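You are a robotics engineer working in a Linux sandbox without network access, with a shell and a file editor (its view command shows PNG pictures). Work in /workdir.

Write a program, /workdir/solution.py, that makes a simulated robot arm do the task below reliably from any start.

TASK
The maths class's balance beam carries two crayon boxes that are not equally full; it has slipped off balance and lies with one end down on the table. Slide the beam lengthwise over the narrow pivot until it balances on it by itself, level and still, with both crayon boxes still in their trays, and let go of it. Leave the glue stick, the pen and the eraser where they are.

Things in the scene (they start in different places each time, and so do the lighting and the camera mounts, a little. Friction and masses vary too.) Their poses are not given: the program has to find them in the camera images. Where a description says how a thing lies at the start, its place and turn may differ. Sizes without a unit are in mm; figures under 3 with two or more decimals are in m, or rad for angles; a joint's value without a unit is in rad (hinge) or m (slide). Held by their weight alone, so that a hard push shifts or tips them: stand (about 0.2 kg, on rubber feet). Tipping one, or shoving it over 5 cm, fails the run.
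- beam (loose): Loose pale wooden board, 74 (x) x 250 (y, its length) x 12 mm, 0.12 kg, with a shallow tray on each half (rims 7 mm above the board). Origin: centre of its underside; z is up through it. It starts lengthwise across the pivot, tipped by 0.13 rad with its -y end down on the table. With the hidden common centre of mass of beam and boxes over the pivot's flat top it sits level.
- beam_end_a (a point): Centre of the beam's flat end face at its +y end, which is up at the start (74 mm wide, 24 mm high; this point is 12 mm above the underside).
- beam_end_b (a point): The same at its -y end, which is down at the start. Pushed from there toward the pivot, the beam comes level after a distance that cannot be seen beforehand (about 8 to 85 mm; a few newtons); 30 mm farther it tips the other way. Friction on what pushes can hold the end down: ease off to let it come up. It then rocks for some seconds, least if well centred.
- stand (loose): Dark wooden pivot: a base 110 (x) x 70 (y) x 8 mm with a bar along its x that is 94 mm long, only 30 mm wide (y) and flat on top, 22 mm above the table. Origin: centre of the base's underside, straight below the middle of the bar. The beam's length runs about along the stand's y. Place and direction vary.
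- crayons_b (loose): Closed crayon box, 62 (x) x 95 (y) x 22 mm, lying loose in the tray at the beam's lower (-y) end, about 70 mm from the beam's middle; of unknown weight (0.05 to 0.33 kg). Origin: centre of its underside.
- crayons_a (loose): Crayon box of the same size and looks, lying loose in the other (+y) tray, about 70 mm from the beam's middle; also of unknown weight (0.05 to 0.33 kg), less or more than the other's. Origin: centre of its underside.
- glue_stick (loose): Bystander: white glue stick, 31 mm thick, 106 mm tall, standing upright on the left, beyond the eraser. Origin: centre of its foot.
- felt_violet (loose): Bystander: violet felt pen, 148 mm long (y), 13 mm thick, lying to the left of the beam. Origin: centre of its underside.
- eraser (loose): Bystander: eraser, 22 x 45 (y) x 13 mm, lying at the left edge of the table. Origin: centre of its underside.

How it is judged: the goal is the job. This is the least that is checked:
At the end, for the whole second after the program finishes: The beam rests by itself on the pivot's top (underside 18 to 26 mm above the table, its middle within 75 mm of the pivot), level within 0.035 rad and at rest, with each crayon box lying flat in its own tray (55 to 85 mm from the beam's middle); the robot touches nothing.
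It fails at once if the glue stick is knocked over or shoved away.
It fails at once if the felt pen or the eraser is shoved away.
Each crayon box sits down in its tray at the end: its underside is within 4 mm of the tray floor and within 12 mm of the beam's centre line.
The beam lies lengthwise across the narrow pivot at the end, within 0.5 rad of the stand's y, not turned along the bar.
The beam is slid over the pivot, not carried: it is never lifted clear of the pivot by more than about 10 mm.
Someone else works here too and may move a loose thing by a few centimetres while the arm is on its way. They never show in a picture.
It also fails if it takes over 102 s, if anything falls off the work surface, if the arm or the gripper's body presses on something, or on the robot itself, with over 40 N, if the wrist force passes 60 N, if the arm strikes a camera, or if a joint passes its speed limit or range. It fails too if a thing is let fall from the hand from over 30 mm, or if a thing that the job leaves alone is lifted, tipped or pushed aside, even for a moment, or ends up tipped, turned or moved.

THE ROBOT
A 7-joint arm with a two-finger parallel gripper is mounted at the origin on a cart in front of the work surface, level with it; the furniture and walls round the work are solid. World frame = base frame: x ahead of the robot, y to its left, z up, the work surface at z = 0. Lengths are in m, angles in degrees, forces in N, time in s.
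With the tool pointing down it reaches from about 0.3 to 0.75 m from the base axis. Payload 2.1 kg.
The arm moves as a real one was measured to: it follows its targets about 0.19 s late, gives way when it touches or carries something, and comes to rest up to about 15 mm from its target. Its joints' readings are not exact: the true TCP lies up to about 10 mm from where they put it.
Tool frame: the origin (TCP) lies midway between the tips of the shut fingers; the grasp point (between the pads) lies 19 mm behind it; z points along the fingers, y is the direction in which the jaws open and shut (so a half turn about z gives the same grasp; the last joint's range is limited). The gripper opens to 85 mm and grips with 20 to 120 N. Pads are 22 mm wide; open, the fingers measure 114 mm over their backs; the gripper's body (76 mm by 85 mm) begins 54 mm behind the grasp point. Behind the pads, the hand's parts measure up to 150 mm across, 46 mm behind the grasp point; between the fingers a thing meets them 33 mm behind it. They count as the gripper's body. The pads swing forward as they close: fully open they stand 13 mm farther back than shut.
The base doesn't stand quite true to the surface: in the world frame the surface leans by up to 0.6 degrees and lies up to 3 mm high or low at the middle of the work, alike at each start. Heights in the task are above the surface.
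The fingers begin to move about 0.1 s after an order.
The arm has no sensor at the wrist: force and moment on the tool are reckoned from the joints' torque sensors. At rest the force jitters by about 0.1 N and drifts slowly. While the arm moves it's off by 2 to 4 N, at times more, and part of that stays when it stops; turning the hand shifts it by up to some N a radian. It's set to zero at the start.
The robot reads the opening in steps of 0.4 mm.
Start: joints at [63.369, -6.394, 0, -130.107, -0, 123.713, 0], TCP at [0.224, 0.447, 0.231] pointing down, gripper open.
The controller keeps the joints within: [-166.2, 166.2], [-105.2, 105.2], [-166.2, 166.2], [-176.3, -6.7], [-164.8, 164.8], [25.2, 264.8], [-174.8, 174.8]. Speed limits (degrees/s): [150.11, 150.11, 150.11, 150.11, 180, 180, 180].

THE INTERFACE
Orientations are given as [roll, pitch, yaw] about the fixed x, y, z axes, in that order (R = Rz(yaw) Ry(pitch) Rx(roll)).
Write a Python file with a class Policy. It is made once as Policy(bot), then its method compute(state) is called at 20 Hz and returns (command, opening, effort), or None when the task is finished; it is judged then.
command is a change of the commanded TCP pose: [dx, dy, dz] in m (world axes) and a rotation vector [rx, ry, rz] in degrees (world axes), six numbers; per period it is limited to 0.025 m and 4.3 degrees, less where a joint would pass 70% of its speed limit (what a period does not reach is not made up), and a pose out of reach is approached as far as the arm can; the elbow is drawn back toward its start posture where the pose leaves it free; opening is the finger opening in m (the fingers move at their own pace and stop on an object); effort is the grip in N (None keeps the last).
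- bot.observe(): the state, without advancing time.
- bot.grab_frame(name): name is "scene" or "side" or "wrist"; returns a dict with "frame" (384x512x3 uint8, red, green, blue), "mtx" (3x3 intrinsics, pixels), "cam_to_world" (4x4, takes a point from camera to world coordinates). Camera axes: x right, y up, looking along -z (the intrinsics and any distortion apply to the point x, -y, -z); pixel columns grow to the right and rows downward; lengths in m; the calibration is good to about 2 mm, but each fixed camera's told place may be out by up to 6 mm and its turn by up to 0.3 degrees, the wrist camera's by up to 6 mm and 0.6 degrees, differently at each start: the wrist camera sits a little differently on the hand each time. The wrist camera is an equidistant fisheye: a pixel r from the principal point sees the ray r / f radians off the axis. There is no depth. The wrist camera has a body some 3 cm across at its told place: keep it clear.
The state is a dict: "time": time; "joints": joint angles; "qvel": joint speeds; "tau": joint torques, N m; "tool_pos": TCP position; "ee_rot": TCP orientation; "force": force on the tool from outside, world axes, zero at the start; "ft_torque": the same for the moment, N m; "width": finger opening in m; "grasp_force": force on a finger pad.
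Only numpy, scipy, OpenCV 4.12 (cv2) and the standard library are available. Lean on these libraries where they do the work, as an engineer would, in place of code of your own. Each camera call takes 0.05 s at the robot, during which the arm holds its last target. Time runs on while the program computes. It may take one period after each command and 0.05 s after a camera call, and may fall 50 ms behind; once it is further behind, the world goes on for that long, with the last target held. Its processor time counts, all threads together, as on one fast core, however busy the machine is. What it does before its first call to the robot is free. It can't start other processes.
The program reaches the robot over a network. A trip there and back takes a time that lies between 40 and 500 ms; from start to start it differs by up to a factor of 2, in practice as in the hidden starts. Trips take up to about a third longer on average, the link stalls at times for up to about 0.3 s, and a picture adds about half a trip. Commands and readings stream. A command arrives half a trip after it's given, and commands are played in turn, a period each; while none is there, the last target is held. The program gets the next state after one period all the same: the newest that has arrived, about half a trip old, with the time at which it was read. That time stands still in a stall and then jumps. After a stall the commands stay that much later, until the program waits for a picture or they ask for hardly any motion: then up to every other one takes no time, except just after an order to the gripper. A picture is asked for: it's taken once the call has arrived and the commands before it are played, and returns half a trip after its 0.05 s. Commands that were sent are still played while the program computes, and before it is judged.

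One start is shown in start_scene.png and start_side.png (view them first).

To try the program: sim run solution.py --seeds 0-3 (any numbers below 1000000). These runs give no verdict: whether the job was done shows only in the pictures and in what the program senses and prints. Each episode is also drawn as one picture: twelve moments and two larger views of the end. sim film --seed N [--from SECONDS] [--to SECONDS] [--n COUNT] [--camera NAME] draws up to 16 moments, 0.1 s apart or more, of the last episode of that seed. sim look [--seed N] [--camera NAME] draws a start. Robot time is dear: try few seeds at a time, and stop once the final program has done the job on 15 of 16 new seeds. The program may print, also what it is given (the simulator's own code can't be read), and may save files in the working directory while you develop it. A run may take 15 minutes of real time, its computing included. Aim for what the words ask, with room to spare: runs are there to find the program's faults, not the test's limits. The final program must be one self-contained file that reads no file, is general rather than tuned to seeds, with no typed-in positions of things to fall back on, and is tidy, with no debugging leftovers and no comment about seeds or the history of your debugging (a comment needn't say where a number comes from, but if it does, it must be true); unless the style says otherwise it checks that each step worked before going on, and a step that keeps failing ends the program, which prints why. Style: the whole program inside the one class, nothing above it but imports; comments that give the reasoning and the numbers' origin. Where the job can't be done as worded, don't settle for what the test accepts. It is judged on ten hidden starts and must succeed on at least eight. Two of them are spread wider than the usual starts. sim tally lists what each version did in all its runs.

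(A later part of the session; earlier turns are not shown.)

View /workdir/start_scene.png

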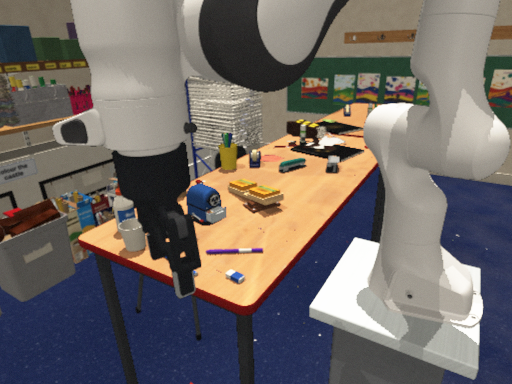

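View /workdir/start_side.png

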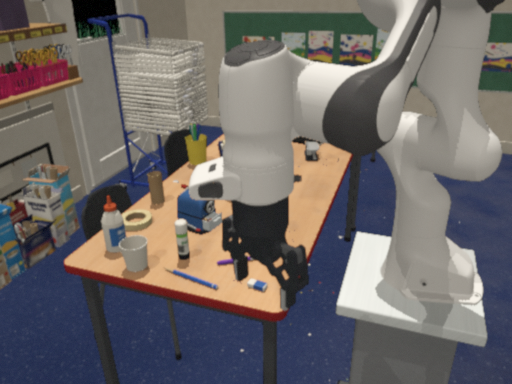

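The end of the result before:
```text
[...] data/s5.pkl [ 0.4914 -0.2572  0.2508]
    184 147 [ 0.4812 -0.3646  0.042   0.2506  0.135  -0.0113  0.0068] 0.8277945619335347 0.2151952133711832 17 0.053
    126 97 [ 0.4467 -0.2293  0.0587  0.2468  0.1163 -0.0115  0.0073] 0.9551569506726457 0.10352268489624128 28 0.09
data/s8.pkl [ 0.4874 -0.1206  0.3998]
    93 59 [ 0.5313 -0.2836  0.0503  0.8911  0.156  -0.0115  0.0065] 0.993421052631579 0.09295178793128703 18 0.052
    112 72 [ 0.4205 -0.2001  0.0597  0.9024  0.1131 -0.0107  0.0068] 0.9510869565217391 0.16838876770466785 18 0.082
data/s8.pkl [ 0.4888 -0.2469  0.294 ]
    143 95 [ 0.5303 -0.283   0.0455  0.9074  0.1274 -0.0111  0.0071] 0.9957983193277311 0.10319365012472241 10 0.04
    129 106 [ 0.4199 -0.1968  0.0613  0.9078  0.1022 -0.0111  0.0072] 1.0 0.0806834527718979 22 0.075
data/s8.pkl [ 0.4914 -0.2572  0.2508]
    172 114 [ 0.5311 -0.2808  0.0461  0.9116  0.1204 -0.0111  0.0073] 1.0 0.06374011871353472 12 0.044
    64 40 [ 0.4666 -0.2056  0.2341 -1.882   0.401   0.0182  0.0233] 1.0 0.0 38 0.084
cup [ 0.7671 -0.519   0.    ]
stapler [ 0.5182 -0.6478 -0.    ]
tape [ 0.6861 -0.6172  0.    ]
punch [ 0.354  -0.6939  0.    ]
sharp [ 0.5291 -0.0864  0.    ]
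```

```bash
cd /workdir; cat > solution.py <<'E'
import cv2
import numpy as np
from scipy.optimize import least_squares
from scipy.spatial.transform import Rotation


class Policy:
    """Balances the beam by nudging its low end toward the pivot.

    The centre of mass is hidden, and friction on the fingers can hold the low end
    down, so the beam is pushed in short strokes; after each the fingers ease off and
    the wrist camera checks whether the end has come up. The stroke that brings it up
    tells where the centre of mass crossed the pivot's edge, and a last push takes it
    to the middle of the flat top. The beam's pose is read from the crayon boxes' lids.

    Lengths are in m, angles in rad. The steps are generators that yield one command
    per period; one that cannot go on raises RuntimeError.
    """

    PERIOD = 0.05
    UP = np.array([0.0, 0.0, 1.0])

    # Sizes from the task description.
    LID_HALF = np.array([0.031, 0.0475])
    BOX_SPACING = 0.140
    LID_TO_END = 0.055      # half the beam (125) less the box's place on it (70)
    LID_ABOVE_END = 0.022   # board (12) plus box (22) less the end face's centre (12)
    END_HEIGHT = 0.012      # centre of the end face above the underside
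    PIVOT_HEIGHT = 0.022
    PIVOT_WIDTH = 0.030
    PAD_HALF = 0.011
    # The lid's green stripe, measured in wrist pictures: offset from the lid's centre
    # line, and half sizes.
    STRIPE_CENTRE = np.array([-0.0113, 0.0])
    STRIPE_HALF = np.array([0.0073, 0.0475])
    # Common centre of mass above the underside: board at about 6 mm, boxes at 23 mm.
    MASS_HEIGHT = 0.019

    STEP = 0.010            # a third of the pivot's top, so a stroke cannot jump over it
    EASE_OFF = 0.012        # more than the arm's give plus the end's swing as it rises
    ENTRY_GAP = 0.030       # fingers come down this far behind the end face
    PUSH_OPENING = 0.030    # two contacts well inside the 74 mm face keep the beam straight
    LEAN = np.radians(10)   # leaning back keeps the knuckles clear of the rising end
    LEVEL = 0.06            # half the start's tilt; camera and table lean add up to 0.03
    FORCE_LIMIT = 35.0      # N; a push takes a few, the run fails at 60
    DEADLINE = 94.0         # s; leaves time to withdraw within the 102 allowed

    def __init__(self, bot):
        self.bot = bot
        self.state = bot.observe()
        self.opening = 0.085
        self.script = self.run()

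    def compute(self, state):
        self.state = state
        command = next(self.script, None)
        return None if command is None else (command, self.opening, None)

    # ------------------------------------------------------------------ the job

    def run(self):
        try:
            for command in self.balance():
                if np.linalg.norm(self.state["force"]) > self.FORCE_LIMIT:
                    raise RuntimeError("the hand is pressing on something")
                if self.state["time"] > self.DEADLINE:
                    raise RuntimeError("out of time")
                yield command
        except RuntimeError as reason:
            self.report(f"giving up: {reason}")
            yield from self.withdraw()

    def balance(self):
        """Push from whichever end is down until the beam is seen to rest level."""
        centre, axis = yield from self.search()
        for _ in range(4):
            if axis[2] > self.LEVEL:
                yield from self.push_until_level(centre, axis)
                yield from self.withdraw()
            centre, axis = yield from self.inspect(centre, axis)
            if axis[2] < self.LEVEL:
                self.report(f"balanced and still, tilt reads {axis[2]:.3f} rad")
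                return
        raise RuntimeError("the beam does not stay level")

    def search(self):
        """Scan the table from above at mid reach until both boxes are in view."""
        for bearing in np.radians([-25, -45, 0, 25]):
            station = 0.53 * self.heading(bearing) + 0.28 * self.UP
            yield from self.move(station, self.attitude(self.heading(np.pi / 2), 0.0))
            beam = self.pair_up((yield from self.look()))
            if beam is not None:
                self.report(f"beam found at {beam[0].round(3)}, axis {beam[1].round(3)}")
                return beam
        raise RuntimeError("no beam with two crayon boxes in sight")

    def inspect(self, centre, axis):
        """Watch the whole beam from above until it is still; returns its pose."""
        ahead = self.flat(axis)
        # The camera sits about 5 cm ahead of the leaning fingers, here over the middle.
        station = centre * [1, 1, 0] - 0.05 * ahead + 0.18 * self.UP
        self.opening = 0.085
        yield from self.move(station, self.attitude(ahead, self.LEAN))
        slopes = []
        for _ in range(20):
            beam = self.pair_up((yield from self.look(0.2)))
            if beam is None:
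                return (yield from self.search())
            slopes.append(beam[1][2] * np.sign(beam[1] @ ahead))
            if len(slopes) >= 4 and np.ptp(slopes[-4:]) < 0.004:
                return beam
        raise RuntimeError("the beam keeps rocking")

    def push_until_level(self, centre, axis):
        """One go at the low end. Returns early if the beam is not where it should be."""
        end = centre - (self.BOX_SPACING / 2 + self.LID_TO_END) * axis
        seen = yield from self.approach(end, self.flat(axis))
        if seen is None:
            return
        end, axis = seen
        # How far the end lands ahead of where the TCP is sent. The first guess errs
        # toward a short stroke; each stroke that moves the beam corrects it.
        self.lead = self.PAD_HALF + 0.002
        start = end @ self.ahead
        while True:
            before, tilt = end, axis[2]
            if before @ self.ahead - start > 0.115:  # 85 mm at most, says the task
                raise RuntimeError("the beam has not come level in its whole travel")
            seen = yield from self.advance(before, self.STEP, self.END_HEIGHT)
            if seen is None:
                return
            end, axis = seen
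            if end[2] > before[2] + 0.004:  # coming level lifts it 22 mm
                break

        # A tilted beam comes up only once its raised centre of mass is beyond the
        # pivot's edge, by height * tilt. That happened within the last stroke.
        edge = (before + end) @ self.ahead / 2 - self.MASS_HEIGHT * tilt
        goal = edge + self.PIVOT_WIDTH / 2
        for _ in range(3):
            seen = yield from self.watch_until_calm(end)
            if seen is None:
                return
            end, axis = seen
            rest = goal - end @ self.ahead
            self.report(f"end is up, tilt {axis[2]:.3f} rad, {rest * 1000:.1f} mm to the middle")
            if abs(axis[2]) > self.LEVEL or rest < 0.0025:
                return
            yield from self.advance(end, rest, self.PIVOT_HEIGHT + self.END_HEIGHT)

    def approach(self, end, ahead):
        """Bring the fingertips down behind the low end and set up the push line.

        The beam may be moved meanwhile, so it is looked at again at each stage.
        Returns (end, axis), or None if it is lost or no longer lies down.
        """
        self.opening = self.PUSH_OPENING
        self.ahead = ahead
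        # First over the boxes (up to 0.075 high), then just short of the table.
        stages = [0.085, 0.022]
        for _ in range(7):
            height = stages[0]
            spot = end * [1, 1, 0] - (self.ENTRY_GAP + self.PAD_HALF) * self.ahead
            self.pose = self.attitude(self.ahead, self.LEAN)
            speed = 0.25 if height > 0.05 else 0.06
            yield from self.move(spot + height * self.UP, self.pose, speed)
            seen = self.track((yield from self.look()), end)
            if seen is None or seen[1][2] < self.LEVEL:
                self.report("the low end is no longer there")
                return None
            shift = np.linalg.norm((seen[0] - end)[:2])
            turn = np.linalg.norm(self.flat(seen[1]) - self.ahead)
            end, self.ahead = seen[0], self.flat(seen[1])
            if shift > 0.012 or turn > 0.08:
                self.report(f"the beam has moved by {shift * 1000:.0f} mm, lining up again")
                if height < 0.05:
                    yield from self.move(self.tcp() + 0.06 * self.UP, self.pose)
                    yield from self.look()
                stages = [0.085, 0.022]
            elif len(stages) > 1:
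                stages.pop(0)
            else:
                self.line = end * [1, 1, 0]
                self.pose = self.attitude(self.ahead, self.LEAN)
                yield from self.feel_table()
                return self.track((yield from self.look()), end)
        raise RuntimeError("cannot line up with the beam's end")

    def feel_table(self):
        """Find the table by touch: the end face is 24 mm high, and the joint readings
        alone may be 10 mm out."""
        rest = self.state["force"][2]
        for _ in range(120):
            if self.state["force"][2] - rest > 5.0:  # above the 2-4 N error in motion
                break
            # 10 mm/s keeps the overshoot small however late the readings come.
            yield [0, 0, -0.010 * self.PERIOD, 0, 0, 0]
        else:
            raise RuntimeError("felt no table behind the beam")
        self.table = self.tcp()[2]
        self.report(f"table felt at z = {self.table * 1000:.1f} mm")
        yield from self.glide(0.018 * self.UP, 0.06)
        if self.table > 0.017:  # 10 mm of joint error, 5 of table lean, 2 of finger lean
            raise RuntimeError("something lies under the fingers")

    def advance(self, end, distance, height):
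        """Push the end on by distance at the given height, ease off and look.

        Repeats with a longer stroke until the beam has moved. Returns (end, axis), or
        None if the beam is lost or has left the push line.
        """
        side = np.cross(self.UP, self.ahead)
        for _ in range(4):
            # The leaning pads' front edge is 4 mm above the edge that felt the table.
            rise = self.table + height - 0.003 - self.tcp()[2]
            trim = (self.line - self.tcp()) @ side * side + rise * self.UP
            sent = end @ self.ahead + distance - self.lead
            stroke = sent - self.tcp() @ self.ahead
            yield from self.move(self.tcp() + trim, self.pose, 0.08)
            yield from self.glide(stroke * self.ahead, 0.05)
            yield from self.hold(0.3)
            yield from self.glide(-self.EASE_OFF * self.ahead, 0.08)
            # The end needs about half a second to come up once it is let go.
            seen = self.track((yield from self.look(0.8)), end)
            if seen is None:
                self.report("lost sight of the beam's end")
                return None
            moved = (seen[0] - end) @ self.ahead
            aside = (seen[0] - self.line) @ side
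            self.report(f"stroke: moved {moved * 1000:.1f} mm, {aside * 1000:.1f} mm aside, "
                        f"tilt {seen[1][2]:.3f} rad")
            if abs(aside) > 0.012 or not -0.005 < moved < distance + 0.012:
                self.report("the beam is not where it was pushed")
                return None
            if moved > 0.0015 or seen[0][2] > end[2] + 0.004:
                self.lead = seen[0] @ self.ahead - sent
                return seen
            self.lead -= 0.7 * distance
        raise RuntimeError("the beam does not move when pushed")

    def watch_until_calm(self, end):
        """Wait until the raised end hardly rocks; returns (end, axis) or None."""
        heights = []
        for _ in range(20):
            seen = self.track((yield from self.look(0.1)), end)
            if seen is None:
                return None
            heights.append(seen[0][2])
            if len(heights) >= 3 and np.ptp(heights[-3:]) < 0.002:
                return seen
        raise RuntimeError("the beam keeps rocking")

    def withdraw(self):
        """Back away from the end face before rising, so as not to brush it."""
        if self.tcp()[2] < 0.12:
            back = self.flat(Rotation.from_euler("xyz", self.state["ee_rot"], True).apply([1, 0, 0]))
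            yield from self.glide(0.012 * back + 0.004 * self.UP, 0.08)
            yield from self.glide(0.10 * self.UP, 0.25)
            yield from self.look()

    # ------------------------------------------------------------------ motion

    def tcp(self):
        return np.array(self.state["tool_pos"])

    @staticmethod
    def heading(angle):
        return np.array([np.cos(angle), np.sin(angle), 0.0])

    @staticmethod
    def flat(vector):
        return np.array([vector[0], vector[1], 0.0]) / np.hypot(vector[0], vector[1])

    @staticmethod
    def attitude(ahead, lean):
        """Roll, pitch, yaw for pushing along ahead. The camera is on the tool's -x
        side, so tool x points back: the camera then hangs over the near box."""
        return np.array([np.pi, lean, np.arctan2(-ahead[1], -ahead[0])])

    def move(self, position, attitude, speed=0.35):
        """Go from the pose last read, which also takes out the arm's standing error."""
        now = np.radians(self.state["ee_rot"])
        now[0] %= 2 * np.pi
        goal = attitude.copy()
        # The last joint is centred when the yaw equals the arm's bearing: keep both
        # yaws within half a turn of it, so that the hand never turns through the stop.
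        for angles, place in ((now, self.tcp()), (goal, position)):
            bearing = np.arctan2(place[1], place[0])
            angles[2] = bearing + (angles[2] - bearing + np.pi) % (2 * np.pi) - np.pi
        yield from self.glide(position - self.tcp(), speed, now, goal - now)

    def glide(self, shift, speed, angles=np.zeros(3), turn=np.zeros(3)):
        """Smooth relative move with peak speed as given and at most 1.2 rad/s, inside
        the limits per period. The smoothstep's peak is 1.5 times its mean."""
        duration = 1.5 * max(np.linalg.norm(shift) / speed, np.linalg.norm(turn) / 1.2)
        u = np.linspace(0, 1, max(int(duration / self.PERIOD), 2) + 2)
        share = u * u * (3 - 2 * u)
        path = Rotation.from_euler("xyz", angles + np.outer(share, turn))
        turns = (path[1:] * path[:-1].inv()).as_rotvec(degrees=True)
        for part, rotation in zip(np.diff(share), turns):
            yield [*(part * shift), *rotation]

    def hold(self, duration):
        for _ in range(round(duration / self.PERIOD)):
            yield [0.0] * 6

    def report(self, text):
        print(f"{self.state['time']:5.1f} s  {text}")

    # ------------------------------------------------------------------ vision

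    def look(self, settle=0.6):
        """Let the arm settle, then return the lids in view as (centre, long axis).

        The picture waits for all commands sent, so afterwards the state is current
        whatever the network's delay.
        """
        yield from self.hold(settle)
        shot = self.bot.grab_frame("wrist")
        self.state = self.bot.observe()
        fits = [self.fit_lid(shot, *pair) for pair in self.outlines(shot["frame"])]
        return [fit for fit in fits if fit is not None]

    def pair_up(self, lids):
        """Two lids in line, a box spacing apart, are the beam. Returns the point midway
        between them and the axis from the lower to the higher, or None."""
        for i, first in enumerate(lids):
            for second in lids[:i]:
                span = first[0] - second[0]
                axis = span / np.linalg.norm(span)
                if (abs(np.linalg.norm(span) - self.BOX_SPACING) < 0.025
                        and min(abs(axis @ first[1]), abs(axis @ second[1])) > 0.97):
                    return (first[0] + second[0]) / 2, axis if axis[2] > 0 else -axis
        return None

    def track(self, lids, end):
        """The centre of the near end face and the beam's axis, from the lid that puts
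        it nearest to end. Beyond half a box spacing it could be the other box."""
        best, nearest = None, self.BOX_SPACING / 2
        for centre, axis in lids:
            axis = axis * np.sign(axis @ self.ahead)
            normal = np.cross(axis, np.cross(self.UP, self.flat(axis)))
            point = centre - self.LID_TO_END * axis - self.LID_ABOVE_END * normal
            distance = np.linalg.norm((point - end)[:2])
            if distance < nearest:
                best, nearest = (point, axis), distance
        return best

    @staticmethod
    def outlines(image):
        """Pixel outlines (box, stripe) of each yellow patch that holds a green stripe.

        Colour ratios ignore the shadows: the boxes have next to no blue, while table
        and beam have over 0.3 of their red. Doubling the size gives half-pixel edges.
        """
        r, g, b = cv2.split(cv2.resize(image, None, fx=2, fy=2).astype(np.float32))
        green = ((g > 1.15 * r) & (g > 1.15 * b) & (g > 30)).astype(np.uint8)
        yellow = ((b < 0.18 * r) & (g > 0.3 * r) & (r > 40)).astype(np.uint8)
        green = cv2.morphologyEx(green, cv2.MORPH_OPEN, np.ones((3, 3), np.uint8))
        body = cv2.morphologyEx(green | yellow, cv2.MORPH_CLOSE, np.ones((7, 7), np.uint8))

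        def contours(mask, least):
            found = cv2.findContours(mask, cv2.RETR_EXTERNAL, cv2.CHAIN_APPROX_NONE)[0]
            return [c for c in found if cv2.contourArea(c) > least]

        def pixels(contour):
            points = contour[::4, 0]
            inside = np.all((points > 3) & (points < np.array(g.shape[::-1]) - 4), axis=1)
            return points[inside] / 2 - 0.25  # the picture's border is no edge

        stripes = contours(green, 300)
        for box in contours(body, 2000):
            held = [s for s in stripes
                    if cv2.pointPolygonTest(box, s[:, 0].mean(axis=0).tolist(), False) > 0]
            if held:
                stripe = max(held, key=cv2.contourArea)
                # The stripe covers about a quarter of the lid.
                if 0.1 < cv2.contourArea(stripe) / cv2.contourArea(box) < 0.45:
                    yield pixels(box), pixels(stripe)

    def fit_lid(self, shot, box, stripe):
        """Fit the lid's position, heading and tilt so that the outlines' rays meet its
        plane on the edges of lid and stripe. Returns (centre, long axis) or None."""
        if len(stripe) < 20:
            return None
        eye = shot["cam_to_world"][:3, 3]
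        rays = self.rays(shot, np.vstack([box, stripe]))
        count = len(box)

        # First guess: lay the outlines on a level plane at the lids' usual height.
        spots = eye + rays * (0.048 - eye[2]) / rays[:, 2:]
        middle, stripe_middle = spots[:count].mean(axis=0), spots[count:].mean(axis=0)
        across = np.linalg.svd((spots[count:] - stripe_middle)[:, :2], full_matrices=False)[2][1]
        across *= np.sign(across @ (middle - stripe_middle)[:2])

        def on_lid(pose):
            frame = Rotation.from_euler("ZX", pose[3:]).as_matrix()
            origin, directions = (eye - pose[:3]) @ frame, rays @ frame
            return origin[:2], origin[:2] - directions[:, :2] * origin[2] / directions[:, 2:]

        def misses_mm(pose):
            origin, points = on_lid(pose)
            beyond = np.abs(points[:count]) - self.LID_HALF
            rows, edge = np.arange(count), beyond.argmax(axis=1)
            beyond = beyond[rows, edge]
            # Where the camera sees a side of the box, the outline lies outside the lid.
            flank = np.sign(points[rows, edge]) * origin[edge] > self.LID_HALF[edge]
            off_stripe = np.abs(points[count:] - self.STRIPE_CENTRE) - self.STRIPE_HALF
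            return 1000 * np.r_[np.where(flank, np.minimum(beyond, 0), beyond), off_stripe.max(axis=1)]

        fit = least_squares(misses_mm, [*middle, np.arctan2(across[1], across[0]), 0.0],
                            loss="soft_l1", f_scale=0.5, x_scale=[1, 1, 1, 10, 10], max_nfev=50)
        # Trust it only if it matches, over half the lid is seen and the height can be.
        length = np.ptp(on_lid(fit.x)[1][count:, 1])
        if np.mean(np.abs(fit.fun) < 1) < 0.7 or length < 0.055 or not 0.015 < fit.x[2] < 0.1:
            return None
        return fit.x[:3], Rotation.from_euler("ZX", fit.x[3:]).apply([0, 1, 0])

    @staticmethod
    def rays(shot, pixels):
        """World directions of pixels of the equidistant fisheye."""
        offset = (pixels - shot["mtx"][:2, 2]) / np.diag(shot["mtx"])[:2]
        angle = np.linalg.norm(offset, axis=1, keepdims=True)
        local = np.hstack([offset * np.sinc(angle / np.pi), np.cos(angle)]) * [1, -1, -1]
        return local @ shot["cam_to_world"][:3, :3].T
E
cat > dev/hook.py <<'E'

import pickle, time
_Base = Policy
class _Bot:
    def __init__(s, bot): s.bot = bot; s.pics = []
    def observe(s): return s.bot.observe()
    def grab_frame(s, n):
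        f = s.bot.grab_frame(n); s.pics.append((n, f, s.bot.observe())); return f
class Policy(_Base):
    def __init__(s, bot):
        s.log = []; s.cmd = np.array(bot.observe()['tool_pos']); super().__init__(_Bot(bot))
    def compute(s, st):
        r = super().compute(st)
        s.log.append((dict(st), s.cmd.copy()))
        if r is None:
            pickle.dump((s.log, s.bot.pics), open('/workdir/data/last.pkl', 'wb'))
        else: s.cmd = s.cmd + r[0][:3]
        return r
E
cat > dev/go.sh <<'E'
cd /workdir; cat solution.py dev/hook.py $EXTRA > dev/dbg.py
for s in "$@"; do rm -f data/last.pkl; sim run dev/dbg.py --seeds $s; mv data/last.pkl data/r$s.pkl; done
E
python3 - <<'E'
import pickle,numpy as np
from solution import Policy
p=Policy.__new__(Policy)
for s in (2,5,8):
  for n,f,st in pickle.load(open(f'data/s{s}.pkl','rb'))[1]:
    l=[p.fit_lid(f,*q) for q in p.outlines(f['frame'])]; print(s,[x and np.r_[x].round(3) for x in l], p.pair_up([x for x in l if x]))
E
bash dev/go.sh 8
```

```text
2 [array([ 0.524, -0.33 ,  0.037, -0.005,  0.993,  0.117]), array([ 0.523, -0.187,  0.056, -0.003,  0.996,  0.092])] (array([ 0.52319406, -0.2585516 ,  0.04644686]), array([-0.00747247,  0.99155104,  0.12950172]))
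2 [array([ 0.522, -0.324,  0.041, -0.005,  0.995,  0.097]), array([ 0.521, -0.183,  0.058, -0.003,  0.995,  0.097])] (array([ 0.52168673, -0.25374978,  0.0493099 ]), array([-0.00761087,  0.99277893,  0.11971664]))
2 [array([ 0.523, -0.322,  0.043, -0.01 ,  0.994,  0.109]), None] None
5 [array([ 0.479, -0.378,  0.028, -0.249,  0.965,  0.085]), array([ 0.444, -0.236,  0.049, -0.257,  0.964,  0.067])] (array([ 0.46176675, -0.30680666,  0.03829043]), array([-0.23422926,  0.96128329,  0.14515886]))
5 [array([ 0.48 , -0.367,  0.039, -0.244,  0.963,  0.11 ]), array([ 0.445, -0.231,  0.058, -0.243,  0.962,  0.125])] (array([ 0.46246173, -0.29900922,  0.04824212]), array([-0.24013874,  0.96193013,  0.13047531]))
5 [array([ 0.481, -0.365,  0.041, -0.247,  0.961,  0.124]), array([ 0.446, -0.229,  0.058, -0.243,  0.963,  0.113])] (array([ 0.46366108, -0.29732961,  0.04908943]), array([-0.24511989,  0.96189387,  0.12114632]))
8 [array([ 0.532, -0.288,  0.041, -0.782,  0.613,  0.108]), array([ 0.421, -0.2  ,  0.059, -0.78 ,  0.616,  0.108])] (array([ 0.47624553, -0.24408854,  0.05011154]), array([-0.77634116,  0.61689277,  0.12937432]))
8 [array([ 0.53 , -0.283,  0.045, -0.782,  0.611,  0.122]), array([ 0.42 , -0.197,  0.061, -0.784,  0.612,  0.107])] (array([ 0.47516063, -0.23982139,  0.0530222 ]), array([-0.78292562,  0.61165276,  0.11361506]))
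8 [array([ 0.531, -0.281,  0.046, -0.785,  0.608,  0.118]), None] None
seed 8: ran (48.61 s, 0.11 s of it while the program computed)
  peaks (forces smoothed over 0.04 s; joint_speed as a share of its limit): {'wrist_N': 7.09, 'joint_speed': 0.39}
  printed:
      4.4 s  beam found at [ 0.477 -0.245  0.048], axis [-0.773  0.618  0.142]
     12.7 s  table felt at z = 7.6 mm
     17.1 s  stroke: moved -0.2 mm, 0.0 mm aside, tilt 0.111 rad
     19.5 s  stroke: moved -0.1 mm, 0.0 mm aside, tilt 0.108 rad
     22.0 s  stroke: moved 8.5 mm, 0.6 mm aside, tilt 0.117 rad
     24.5 s  stroke: moved 10.0 mm, 0.7 mm aside, tilt 0.126 rad
     27.1 s  stroke: moved 9.4 mm, 1.0 mm aside, tilt 0.136 rad
     29.6 s  stroke: moved 9.3 mm, 1.1 mm aside, tilt 0.149 rad
     32.1 s  stroke: moved 9.5 mm, 1.3 mm aside, tilt 0.159 rad
     34.7 s  stroke: moved 9.3 mm, 1.5 mm aside, tilt 0.044 rad
     38.5 s  end is up, tilt -0.021 rad, 6.7 mm to the middle
     41.2 s  stroke: moved 7.9 mm, 2.1 mm aside, tilt -0.024 rad
     42.5 s  end is up, tilt -0.023 rad, -1.3 mm to the middle
     47.2 s  beam found at [ 0.42  -0.202  0.054], axis [ 0.78  -0.625  0.013]
     47.2 s  balanced and still, tilt reads 0.013 rad
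seed 8 drawn, picture: /workdir/pics/film_5_8.png
1 run
```

View /workdir/pics/film_5_8.png

```bash
cd /workdir; cat > dev/sheet.py <<'E'
import pickle,sys,cv2,numpy as np
log,pics=pickle.load(open(f'data/r{sys.argv[1]}.pkl','rb'))
idx=[int(a) for a in sys.argv[2:]] or np.linspace(0,len(pics)-1,12).astype(int)
ims=[]
for i in idx:
    im=np.ascontiguousarray(pics[i][1]['frame'][...,::-1]); cv2.putText(im,f"{i} t={pics[i][2]['time']:.1f}",(5,20),0,0.7,(255,255,255),2); ims.append(im)
while len(ims)%3: ims.append(ims[0]*0)
cv2.imwrite('data/m.png',np.vstack([np.hstack(ims[i:i+3]) for i in range(0,len(ims),3)]))
print(len(pics))
E
python3 dev/sheet.py 8; python3 - <<'E'
import pickle,numpy as np
np.set_printoptions(precision=1,suppress=True,linewidth=200)
log,pics=pickle.load(open('data/r8.pkl','rb'))
a=np.array([-0.78,0.625,0]);s=np.array([-0.625,-0.78,0]);M=np.array([a,s,[0,0,1]])
for st,c in log[::2]:
    if 10<st['time']<25: print(round(st['time'],2),M@c*1000,M@st['tool_pos']*1000,M@st['force'],st['ee_rot'])
E
```

View /workdir/data/m.png

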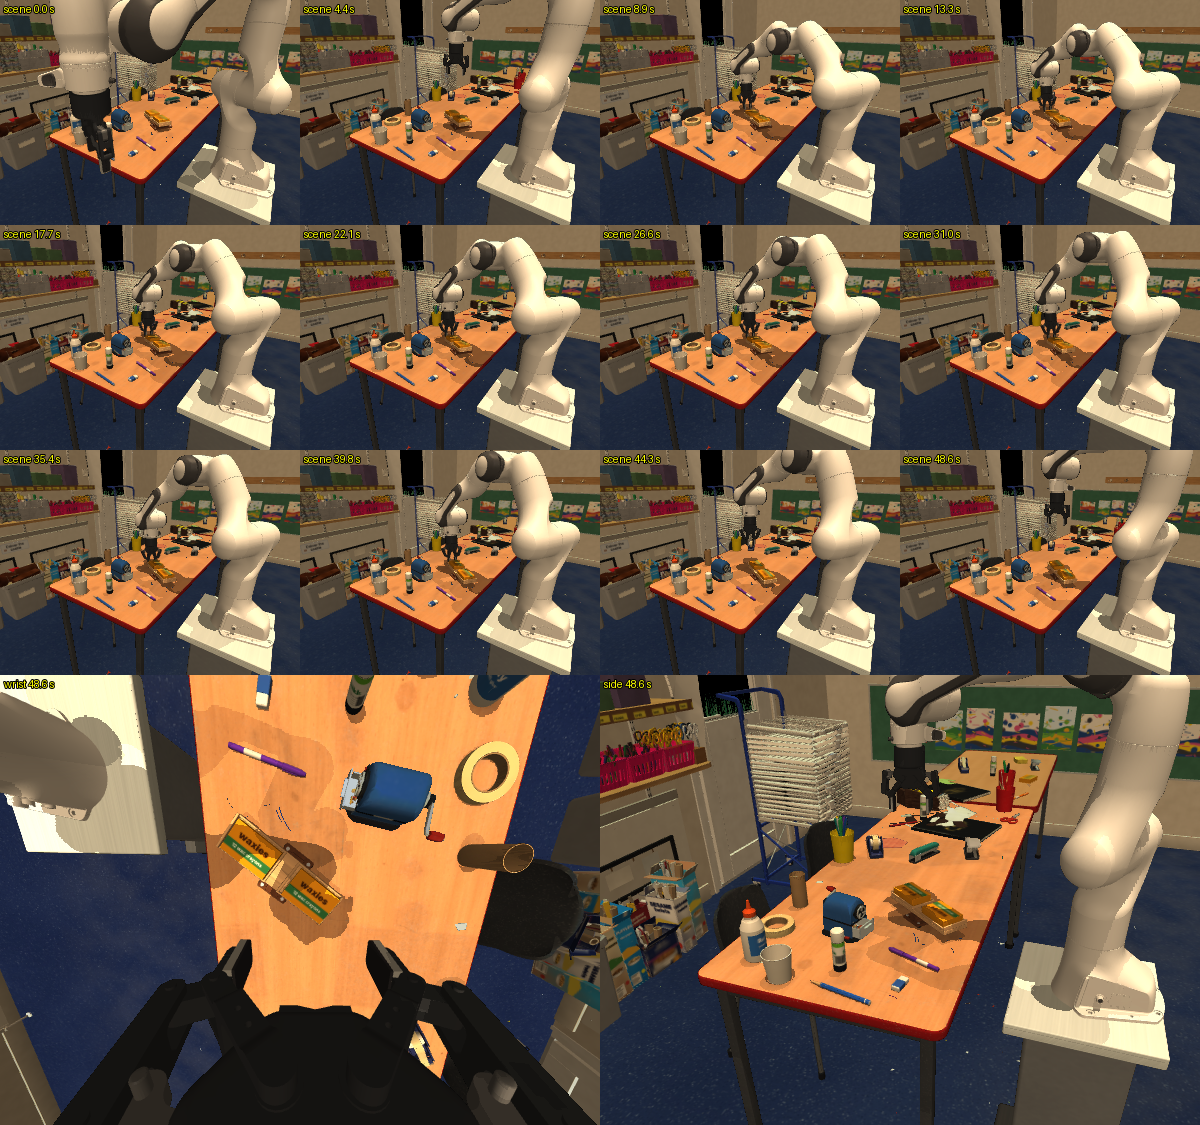

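```text
28
10.07 [-682.3 -110.5   15.3] [-680.6 -113.    24.8] [ 5.8 -5.4  1.9] [179.6  11.6 -38.2]
10.18 [-682.3 -110.5   14.3] [-680.5 -113.    23.8] [ 5.  -5.5  2.1] [179.6  11.6 -38.2]
10.25 [-682.3 -110.5   13.3] [-680.5 -112.9   22.9] [ 4.4 -5.8  2.5] [179.6  11.6 -38.2]
10.38 [-682.3 -110.5   12.3] [-680.4 -112.9   21.4] [ 4.2 -5.1  1.7] [179.6  11.6 -38.2]
10.48 [-682.3 -110.5   11.3] [-680.3 -112.9   20.3] [ 4.1 -6.   1.5] [179.6  11.6 -38.2]
10.58 [-682.3 -110.5   10.3] [-680.3 -112.9   19.2] [ 4.6 -6.1  1.8] [179.6  11.6 -38.2]
10.68 [-682.3 -110.5    9.3] [-680.3 -112.9   18.4] [ 4.5 -5.8  2.6] [179.6  11.6 -38.2]
10.78 [-682.3 -110.5    8.3] [-680.2 -112.9   17.3] [ 4.  -6.6  1.4] [179.6  11.6 -38.2]
10.88 [-682.3 -110.5    7.3] [-680.2 -112.8   16.3] [ 3.6 -5.5  1. ] [179.6  11.6 -38.2]
10.98 [-682.3 -110.5    6.3] [-680.1 -112.8   15.3] [ 4.2 -6.1  2.2] [179.6  11.6 -38.1]
11.02 [-682.3 -110.5    5.3] [-680.1 -112.8   15. ] [ 4.8 -6.8  2.4] [179.6  11.6 -38.1]
11.02 [-682.3 -110.5    4.3] [-680.1 -112.8   15. ] [ 4.8 -6.8  2.4] [179.6  11.6 -38.1]
11.28 [-682.3 -110.5    3.3] [-680.  -112.8   12.3] [ 5.2 -6.4  1.2] [179.6  11.6 -38.1]
11.38 [-682.3 -110.5    2.3] [-679.9 -112.8   11.6] [ 4.2 -6.1  0.8] [179.6  11.6 -38.1]
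11.48 [-682.3 -110.5    1.3] [-679.8 -112.8   11.1] [ 4.5 -6.   0.5] [179.6  11.6 -38.1]
11.58 [-682.3 -110.5    0.3] [-679.9 -112.8   10.6] [ 3.9 -5.6  0.7] [179.6  11.6 -38.1]
11.68 [-682.3 -110.5   -0.7] [-679.9 -112.8    9.9] [ 3.9 -5.3  1.4] [179.6  11.6 -38.1]
11.78 [-682.3 -110.5   -1.7] [-679.8 -112.7    9. ] [ 4.1 -5.6  1.7] [179.6  11.6 -38.1]
11.88 [-682.3 -110.5   -2.7] [-679.7 -112.7    8. ] [ 4.4 -5.2  1.6] [179.6  11.6 -38.1]
11.98 [-682.3 -110.5   -3.7] [-679.8 -112.7    7.7] [ 4.7 -5.2  4.9] [179.6  11.6 -38.1]
12.07 [-682.3 -110.5   -4.7] [-679.8 -112.7    7.7] [ 5.2 -4.6  4.4] [179.6  11.6 -38.1]
12.18 [-682.3 -110.5   -5.7] [-679.7 -112.7    7.7] [ 5.4 -4.6  4.1] [179.6  11.6 -38.1]
12.26 [-682.3 -110.5   -6.7] [-679.7 -112.7    7.7] [ 5.2 -5.1  4.6] [179.6  11.6 -38.1]
12.38 [-682.3 -110.5   -7.7] [-679.7 -112.7    7.7] [ 4.9 -5.1  5. ] [179.6  11.6 -38.1]
12.47 [-682.3 -110.5   -8.7] [-679.7 -112.7    7.7] [ 4.9 -5.1  5.3] [179.6  11.6 -38.1]
12.57 [-682.3 -110.5   -9.7] [-679.7 -112.7    7.6] [ 4.8 -5.1  5.8] [179.6  11.6 -38.1]
12.68 [-682.3 -110.5  -10.7] [-679.7 -112.7    7.6] [ 4.9 -5.1  6.3] [179.6  11.6 -38.1]
12.78 [-682.3 -110.5   -8.4] [-679.7 -112.7    7.6] [ 4.8 -5.3  6.8] [179.6  11.6 -38.1]
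12.87 [-682.3 -110.5   -3.2] [-679.7 -112.7    7.6] [ 5.  -5.1  7.2] [179.6  11.6 -38.1]
12.98 [-682.3 -110.5    2.6] [-679.7 -112.7    7.5] [ 5.2 -5.3  7.8] [179.6  11.6 -38.1]
13.07 [-682.3 -110.5    6.7] [-679.7 -112.7    7.5] [ 5.1 -5.3  8.1] [179.6  11.6 -38.1]
13.18 [-682.3 -110.5    7.3] [-679.7 -112.7    7.5] [ 5.2 -5.4  8.2] [179.6  11.6 -38.1]
13.28 [-682.3 -110.5    7.3] [-679.7 -112.7    7.5] [ 5.2 -5.4  8.1] [179.6  11.6 -38.1]
13.38 [-682.3 -110.5    7.3] [-679.7 -112.7    7.6] [ 4.9 -5.1  5.9] [179.6  11.6 -38.1]
13.48 [-682.3 -110.5    7.3] [-679.8 -112.7    7.8] [ 5.1 -5.1  3.6] [179.7  11.6 -38.1]
13.58 [-682.3 -110.5    7.3] [-679.8 -112.7    7.8] [ 5.  -5.2  3.2] [179.6  11.6 -38.1]
13.68 [-682.3 -110.5    7.3] [-679.8 -112.7    7.8] [ 5.1 -5.3  3.2] [179.6  11.6 -38.1]
14.11 [-682.3 -110.8    8.7] [-679.8 -112.7    7.8] [ 5.3 -5.4  3.1] [179.7  11.6 -38. ]
14.21 [-682.3 -112.2   14.7] [-679.8 -112.7    7.8] [ 5.3 -5.4  3. ] [179.7  11.6 -38. ]
14.31 [-682.1 -112.5   16.1] [-679.8 -112.7    7.8] [ 5.2 -5.3  3.1] [179.7  11.6 -38. ]
14.41 [-680.5 -112.5   16.1] [-680.3 -112.9    8. ] [ 3.8 -5.4  0.2] [179.7  11.5 -38. ]
14.5 [-677.6 -112.4   16.1] [-683.8 -113.8    9.1] [ 4.3 -5.9  1.2] [179.8  10.8 -38. ]
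14.61 [-673.6 -112.4   16.1] [-685.9 -114.8   11.6] [ 4.8 -6.8 -0.4] [179.9  10.1 -38. ]
14.71 [-669.1 -112.3   16.1] [-685.5 -115.2   13.7] [ 3.8 -4.8 -0.3] [180.    9.9 -37.9]
14.75 [-664.2 -112.3   16.1] [-685.  -115.2   14.2] [ 3.6 -5.3 -0.7] [-180.     9.9  -37.9]
14.91 [-659.3 -112.2   16.1] [-681.4 -115.1   14.3] [ 4.  -5.7 -0.7] [-180.     9.8  -37.9]
14.99 [-654.8 -112.2   16.1] [-678.6 -115.    13.6] [ 5.  -5.2  0.4] [-179.9    9.8  -37.9]
15.11 [-650.9 -112.1   16.1] [-674.3 -114.9   12.9] [ 3.5 -5.7  1.3] [-179.9    9.8  -37.9]
15.21 [-647.9 -112.1   16.1] [-670.3 -114.8   12.6] [ 3.4 -6.2  0.4] [-179.9    9.9  -37.9]
15.31 [-646.3 -112.1   16.1] [-665.9 -114.8   12.5] [ 4.7 -4.9  0.2] [-179.8    9.9  -37.8]
15.4 [-646.1 -112.1   16.1] [-661.8 -114.7   12.5] [ 3.5 -5.6 -1.1] [-179.8    9.9  -37.8]
15.5 [-646.1 -112.1   16.1] [-657.6 -114.5   12.8] [ 4.2 -6.4 -0.1] [-179.8    9.9  -37.8]
15.61 [-646.1 -112.1   16.1] [-653.7 -114.4   13.2] [ 3.8 -6.3 -0.2] [-179.8   10.   -37.8]
15.7 [-647.3 -112.1   16.1] [-651.4 -114.3   13.6] [ 3.2 -5.8 -0.1] [-179.8   10.   -37.8]
15.81 [-653.9 -112.2   16.1] [-649.9 -114.1   14.2] [ 3.5 -6.5  1.1] [-179.8   10.   -37.8]
15.91 [-658.1 -112.2   16.1] [-649.4 -114.    14.5] [ 3.1 -6.6  0.5] [-179.8   10.   -37.8]
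15.99 [-658.1 -112.2   16.1] [-649.3 -114.    14.6] [ 3.2 -6.7  0.1] [-179.8   10.   -37.8]
16.1 [-658.1 -112.2   16.1] [-649.6 -114.    14.8] [ 3.7 -5.9 -0.3] [-179.8   10.   -37.8]
16.2 [-658.1 -112.2   16.1] [-651.5 -114.4   16.3] [ 4.7 -4.8 -0.5] [-179.7    9.8  -37.8]
16.31 [-658.1 -112.2   16.1] [-653.6 -114.7   18. ] [ 5.1 -4.8 -0. ] [-179.7    9.5  -37.8]
16.41 [-658.1 -112.2   16.1] [-654.3 -114.8   18.6] [ 5.7 -5.9 -0.2] [-179.7    9.4  -37.7]
16.51 [-658.1 -112.2   16.1] [-654.4 -114.8   18.7] [ 5.9 -5.8 -0. ] [-179.7    9.4  -37.7]
16.6 [-658.1 -112.2   16.1] [-654.4 -114.8   18.7] [ 5.9 -5.9 -0.1] [-179.7    9.4  -37.7]
16.7 [-658.1 -112.2   16.1] [-654.4 -114.8   18.7] [ 5.6 -6.   0. ] [-179.7    9.4  -37.7]
17.19 [-658.1 -111.9   14.6] [-654.4 -114.8   18.7] [ 5.8 -5.9  0.1] [-179.7    9.4  -37.7]
17.27 [-657.7 -111.7   14.1] [-654.4 -114.8   18.7] [ 5.7 -5.9 -0. ] [-179.7    9.4  -37.7]
17.38 [-654.8 -111.7   14.1] [-654.4 -114.8   18.7] [ 5.7 -5.9 -0.1] [-179.7    9.4  -37.7]
17.49 [-650.4 -111.7   14.1] [-654.5 -114.9   18.5] [ 5.8 -5.8  0.4] [-179.7    9.4  -37.7]
17.6 [-645.6 -111.6   14.1] [-654.7 -114.9   17.8] [ 5.8 -5.6  0.1] [-179.7    9.5  -37.7]
17.6 [-641.8 -111.6   14.1] [-654.7 -114.9   17.8] [ 5.8 -5.6  0.1] [-179.7    9.5  -37.7]
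17.79 [-640.3 -111.5   14.1] [-654.  -114.8   16.8] [ 5.  -5.1  0.5] [-179.7    9.6  -37.8]
17.9 [-640.3 -111.5   14.1] [-652.7 -114.6   15.7] [ 4.  -6.2  0.9] [-179.7    9.7  -37.8]
18.0 [-640.3 -111.5   14.1] [-651.1 -114.3   14.4] [ 4.4 -6.   1.1] [-179.8    9.9  -37.8]
18.09 [-640.3 -111.5   14.1] [-648.7 -113.9   12.7] [ 3.7 -5.4  0.5] [-179.8   10.2  -37.8]
18.2 [-644.5 -111.6   14.1] [-646.8 -113.6   11.6] [ 2.7 -6.6  1.7] [-179.8   10.3  -37.8]
18.3 [-651.  -111.7   14.1] [-646.8 -113.6   11.7] [ 1.8 -7.  -0.3] [-179.8   10.2  -37.8]
18.4 [-652.3 -111.7   14.1] [-646.8 -113.6   11.8] [ 1.8 -7.  -0.8] [-179.8   10.2  -37.8]
18.5 [-652.3 -111.7   14.1] [-646.8 -113.6   11.8] [ 1.7 -6.9 -0.6] [-179.8   10.2  -37.8]
18.6 [-652.3 -111.7   14.1] [-647.3 -113.7   12.2] [ 3.6 -6.6  0. ] [-179.8   10.1  -37.8]
18.68 [-652.3 -111.7   14.1] [-648.6 -113.9   13.2] [ 4.4 -6.1 -0.8] [-179.8   10.   -37.8]
18.79 [-652.3 -111.7   14.1] [-650.  -114.1   14.3] [ 5.8 -5.4  0.3] [-179.7    9.8  -37.8]
18.9 [-652.3 -111.7   14.1] [-650.5 -114.2   14.7] [ 6.1 -5.6  0.3] [-179.7    9.7  -37.8]
18.99 [-652.3 -111.7   14.1] [-650.5 -114.2   14.7] [ 6.1 -5.4  0.2] [-179.7    9.7  -37.8]
19.1 [-652.3 -111.7   14.1] [-650.5 -114.2   14.7] [ 6.2 -5.3  0.2] [-179.7    9.7  -37.8]
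19.52 [-652.3 -111.7   14.6] [-650.5 -114.2   14.7] [ 6.3 -5.5  0.2] [-179.7    9.7  -37.8]
19.63 [-652.3 -111.8   16. ] [-650.5 -114.2   14.7] [ 6.3 -5.5  0.2] [-179.7    9.7  -37.8]
19.73 [-650.9 -111.8   16. ] [-650.5 -114.2   14.7] [ 6.4 -5.5  0.3] [-179.7    9.7  -37.8]
19.83 [-647.5 -111.8   16. ] [-650.5 -114.2   14.7] [ 6.5 -5.4  0. ] [-179.7    9.7  -37.8]
19.9 [-643.  -111.7   16. ] [-650.8 -114.2   14.9] [ 6.8 -5.3  0.8] [-179.7    9.7  -37.8]
20.03 [-638.3 -111.7   16. ] [-651.4 -114.3   15.4] [ 6.3 -5.1 -0.4] [-179.7    9.6  -37.8]
20.1 [-634.2 -111.6   16. ] [-651.4 -114.3   15.4] [ 6.3 -5.1 -0.2] [-179.7    9.6  -37.8]
20.23 [-631.7 -111.6   16. ] [-651.  -114.2   15.1] [ 5.4 -5.5 -0.1] [-179.7    9.7  -37.8]
20.31 [-631.4 -111.6   16. ] [-649.3 -114.    14.1] [ 3.7 -5.2  0.7] [-179.8    9.8  -37.8]
20.43 [-631.4 -111.6   16. ] [-645.6 -113.7   13. ] [ 1.9 -5.6 -0.5] [-179.8   10.1  -37.7]
20.52 [-631.4 -111.6   16. ] [-642.9 -113.4   12.9] [ 2.3 -5.3 -0.1] [-179.8   10.3  -37.7]
20.63 [-632.6 -111.6   16. ] [-640.4 -113.3   13. ] [ 3.2 -6.2 -0.4] [-179.8   10.4  -37.7]
20.73 [-639.1 -111.7   16. ] [-638.9 -113.2   12.9] [ 2.4 -6.  -0.9] [-179.8   10.4  -37.7]
20.83 [-643.3 -111.7   16. ] [-638.3 -113.1   12.9] [ 2.6 -5.9  0.2] [-179.8   10.5  -37.7]
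20.93 [-643.3 -111.7   16. ] [-638.2 -113.1   12.9] [ 2.7 -6.   0. ] [-179.8   10.5  -37.7]
21.02 [-643.3 -111.7   16. ] [-638.2 -113.1   13. ] [ 3.1 -5.8 -0.3] [-179.8   10.5  -37.7]
21.12 [-643.3 -111.7   16. ] [-639.3 -113.3   13.8] [ 4.1 -5.1  0.5] [-179.8   10.3  -37.7]
21.2 [-643.3 -111.7   16. ] [-640.6 -113.5   14.8] [ 4.8 -5.1 -0.3] [-179.8   10.2  -37.7]
21.32 [-643.3 -111.7   16. ] [-641.9 -113.7   15.8] [ 4.8 -5.4 -0.3] [-179.7   10.   -37.7]
21.43 [-643.3 -111.7   16. ] [-642.1 -113.7   16. ] [ 5.  -5.8 -0.4] [-179.7   10.   -37.7]
21.52 [-643.3 -111.7   16. ] [-642.1 -113.7   16. ] [ 4.8 -5.9 -0.5] [-179.7   10.   -37.7]
21.62 [-643.3 -111.7   16. ] [-642.1 -113.7   16. ] [ 4.8 -5.8 -0.6] [-179.7   10.   -37.7]
22.07 [-643.3 -112.1   16.5] [-642.1 -113.7   16. ] [ 4.9 -5.4 -0.3] [-179.7   10.   -37.7]
22.18 [-643.  -112.2   16.6] [-642.1 -113.7   16. ] [ 5.  -5.3 -0.2] [-179.7   10.   -37.7]
22.27 [-640.7 -112.2   16.6] [-642.1 -113.7   16. ] [ 5.1 -5.3 -0.2] [-179.7   10.   -37.7]
22.38 [-636.8 -112.2   16.6] [-642.2 -113.7   16. ] [ 4.9 -5.5 -0.5] [-179.8   10.   -37.7]
22.47 [-632.1 -112.1   16.6] [-642.2 -113.6   16. ] [ 5.1 -6.  -0.5] [-179.8   10.   -37.7]
22.57 [-627.4 -112.1   16.6] [-642.2 -113.6   16. ] [ 5.  -5.9 -0.4] [-179.8   10.   -37.7]
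22.67 [-623.5 -112.    16.6] [-642.2 -113.6   16. ] [ 4.9 -5.7 -0.2] [-179.8   10.   -37.7]
22.77 [-621.1 -112.    16.6] [-641.  -113.7   15.2] [ 4.1 -5.1  1. ] [-179.8   10.1  -37.7]
22.87 [-620.8 -112.    16.6] [-637.9 -113.7   14. ] [ 2.  -5.1  2.1] [-179.8   10.4  -37.7]
22.97 [-620.8 -112.    16.6] [-636.  -113.8   14.1] [ 2.4 -5.   1. ] [-179.8   10.3  -37.7]
23.07 [-620.8 -112.    16.6] [-633.3 -113.7   14.1] [ 2.7 -6.2  0. ] [-179.9   10.3  -37.7]
23.18 [-622.1 -112.    16.6] [-630.4 -113.6   14. ] [ 1.5 -6.2 -0.2] [-179.9   10.4  -37.7]
23.27 [-628.6 -112.1   16.6] [-629.  -113.5   14.1] [ 1.5 -5.9 -0.5] [-179.9   10.4  -37.7]
23.37 [-632.8 -112.1   16.6] [-628.3 -113.4   14. ] [ 2.3 -6.1 -0.9] [-179.9   10.4  -37.7]
23.48 [-632.8 -112.1   16.6] [-628.1 -113.4   14.1] [ 2.5 -5.8 -0.8] [-179.9   10.4  -37.7]
23.57 [-632.8 -112.1   16.6] [-628.3 -113.4   14.1] [ 3.2 -5.5 -1. ] [-179.9   10.4  -37.7]
23.67 [-632.8 -112.1   16.6] [-629.1 -113.5   14.8] [ 4.8 -5.2  0.2] [-179.9   10.3  -37.7]
23.77 [-632.8 -112.1   16.6] [-630.5 -113.8   15.8] [ 5.2 -5.4  0.6] [-179.9   10.2  -37.7]
23.88 [-632.8 -112.1   16.6] [-631.3 -113.9   16.4] [ 5.  -5.5  0.3] [-179.8   10.1  -37.7]
23.97 [-632.8 -112.1   16.6] [-631.5 -113.9   16.5] [ 4.8 -5.3  0.5] [-179.8   10.1  -37.7]
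24.07 [-632.8 -112.1   16.6] [-631.5 -113.9   16.5] [ 4.5 -5.3  0.5] [-179.8   10.1  -37.7]
24.16 [-632.8 -112.1   16.6] [-631.5 -113.9   16.5] [ 4.4 -5.2  0.5] [-179.8   10.1  -37.7]
24.6 [-632.8 -112.3   16.7] [-631.5 -113.9   16.5] [ 4.6 -5.3  0.6] [-179.8   10.1  -37.7]
24.69 [-632.5 -112.3   16.7] [-631.5 -113.9   16.5] [ 4.6 -5.3  0.6] [-179.8   10.1  -37.7]
24.81 [-630.2 -112.3   16.7] [-631.5 -113.9   16.5] [ 4.5 -5.3  0.6] [-179.8   10.1  -37.7]
24.91 [-626.4 -112.2   16.7] [-631.5 -113.9   16.5] [ 4.4 -5.4  0.4] [-179.9   10.1  -37.8]
```

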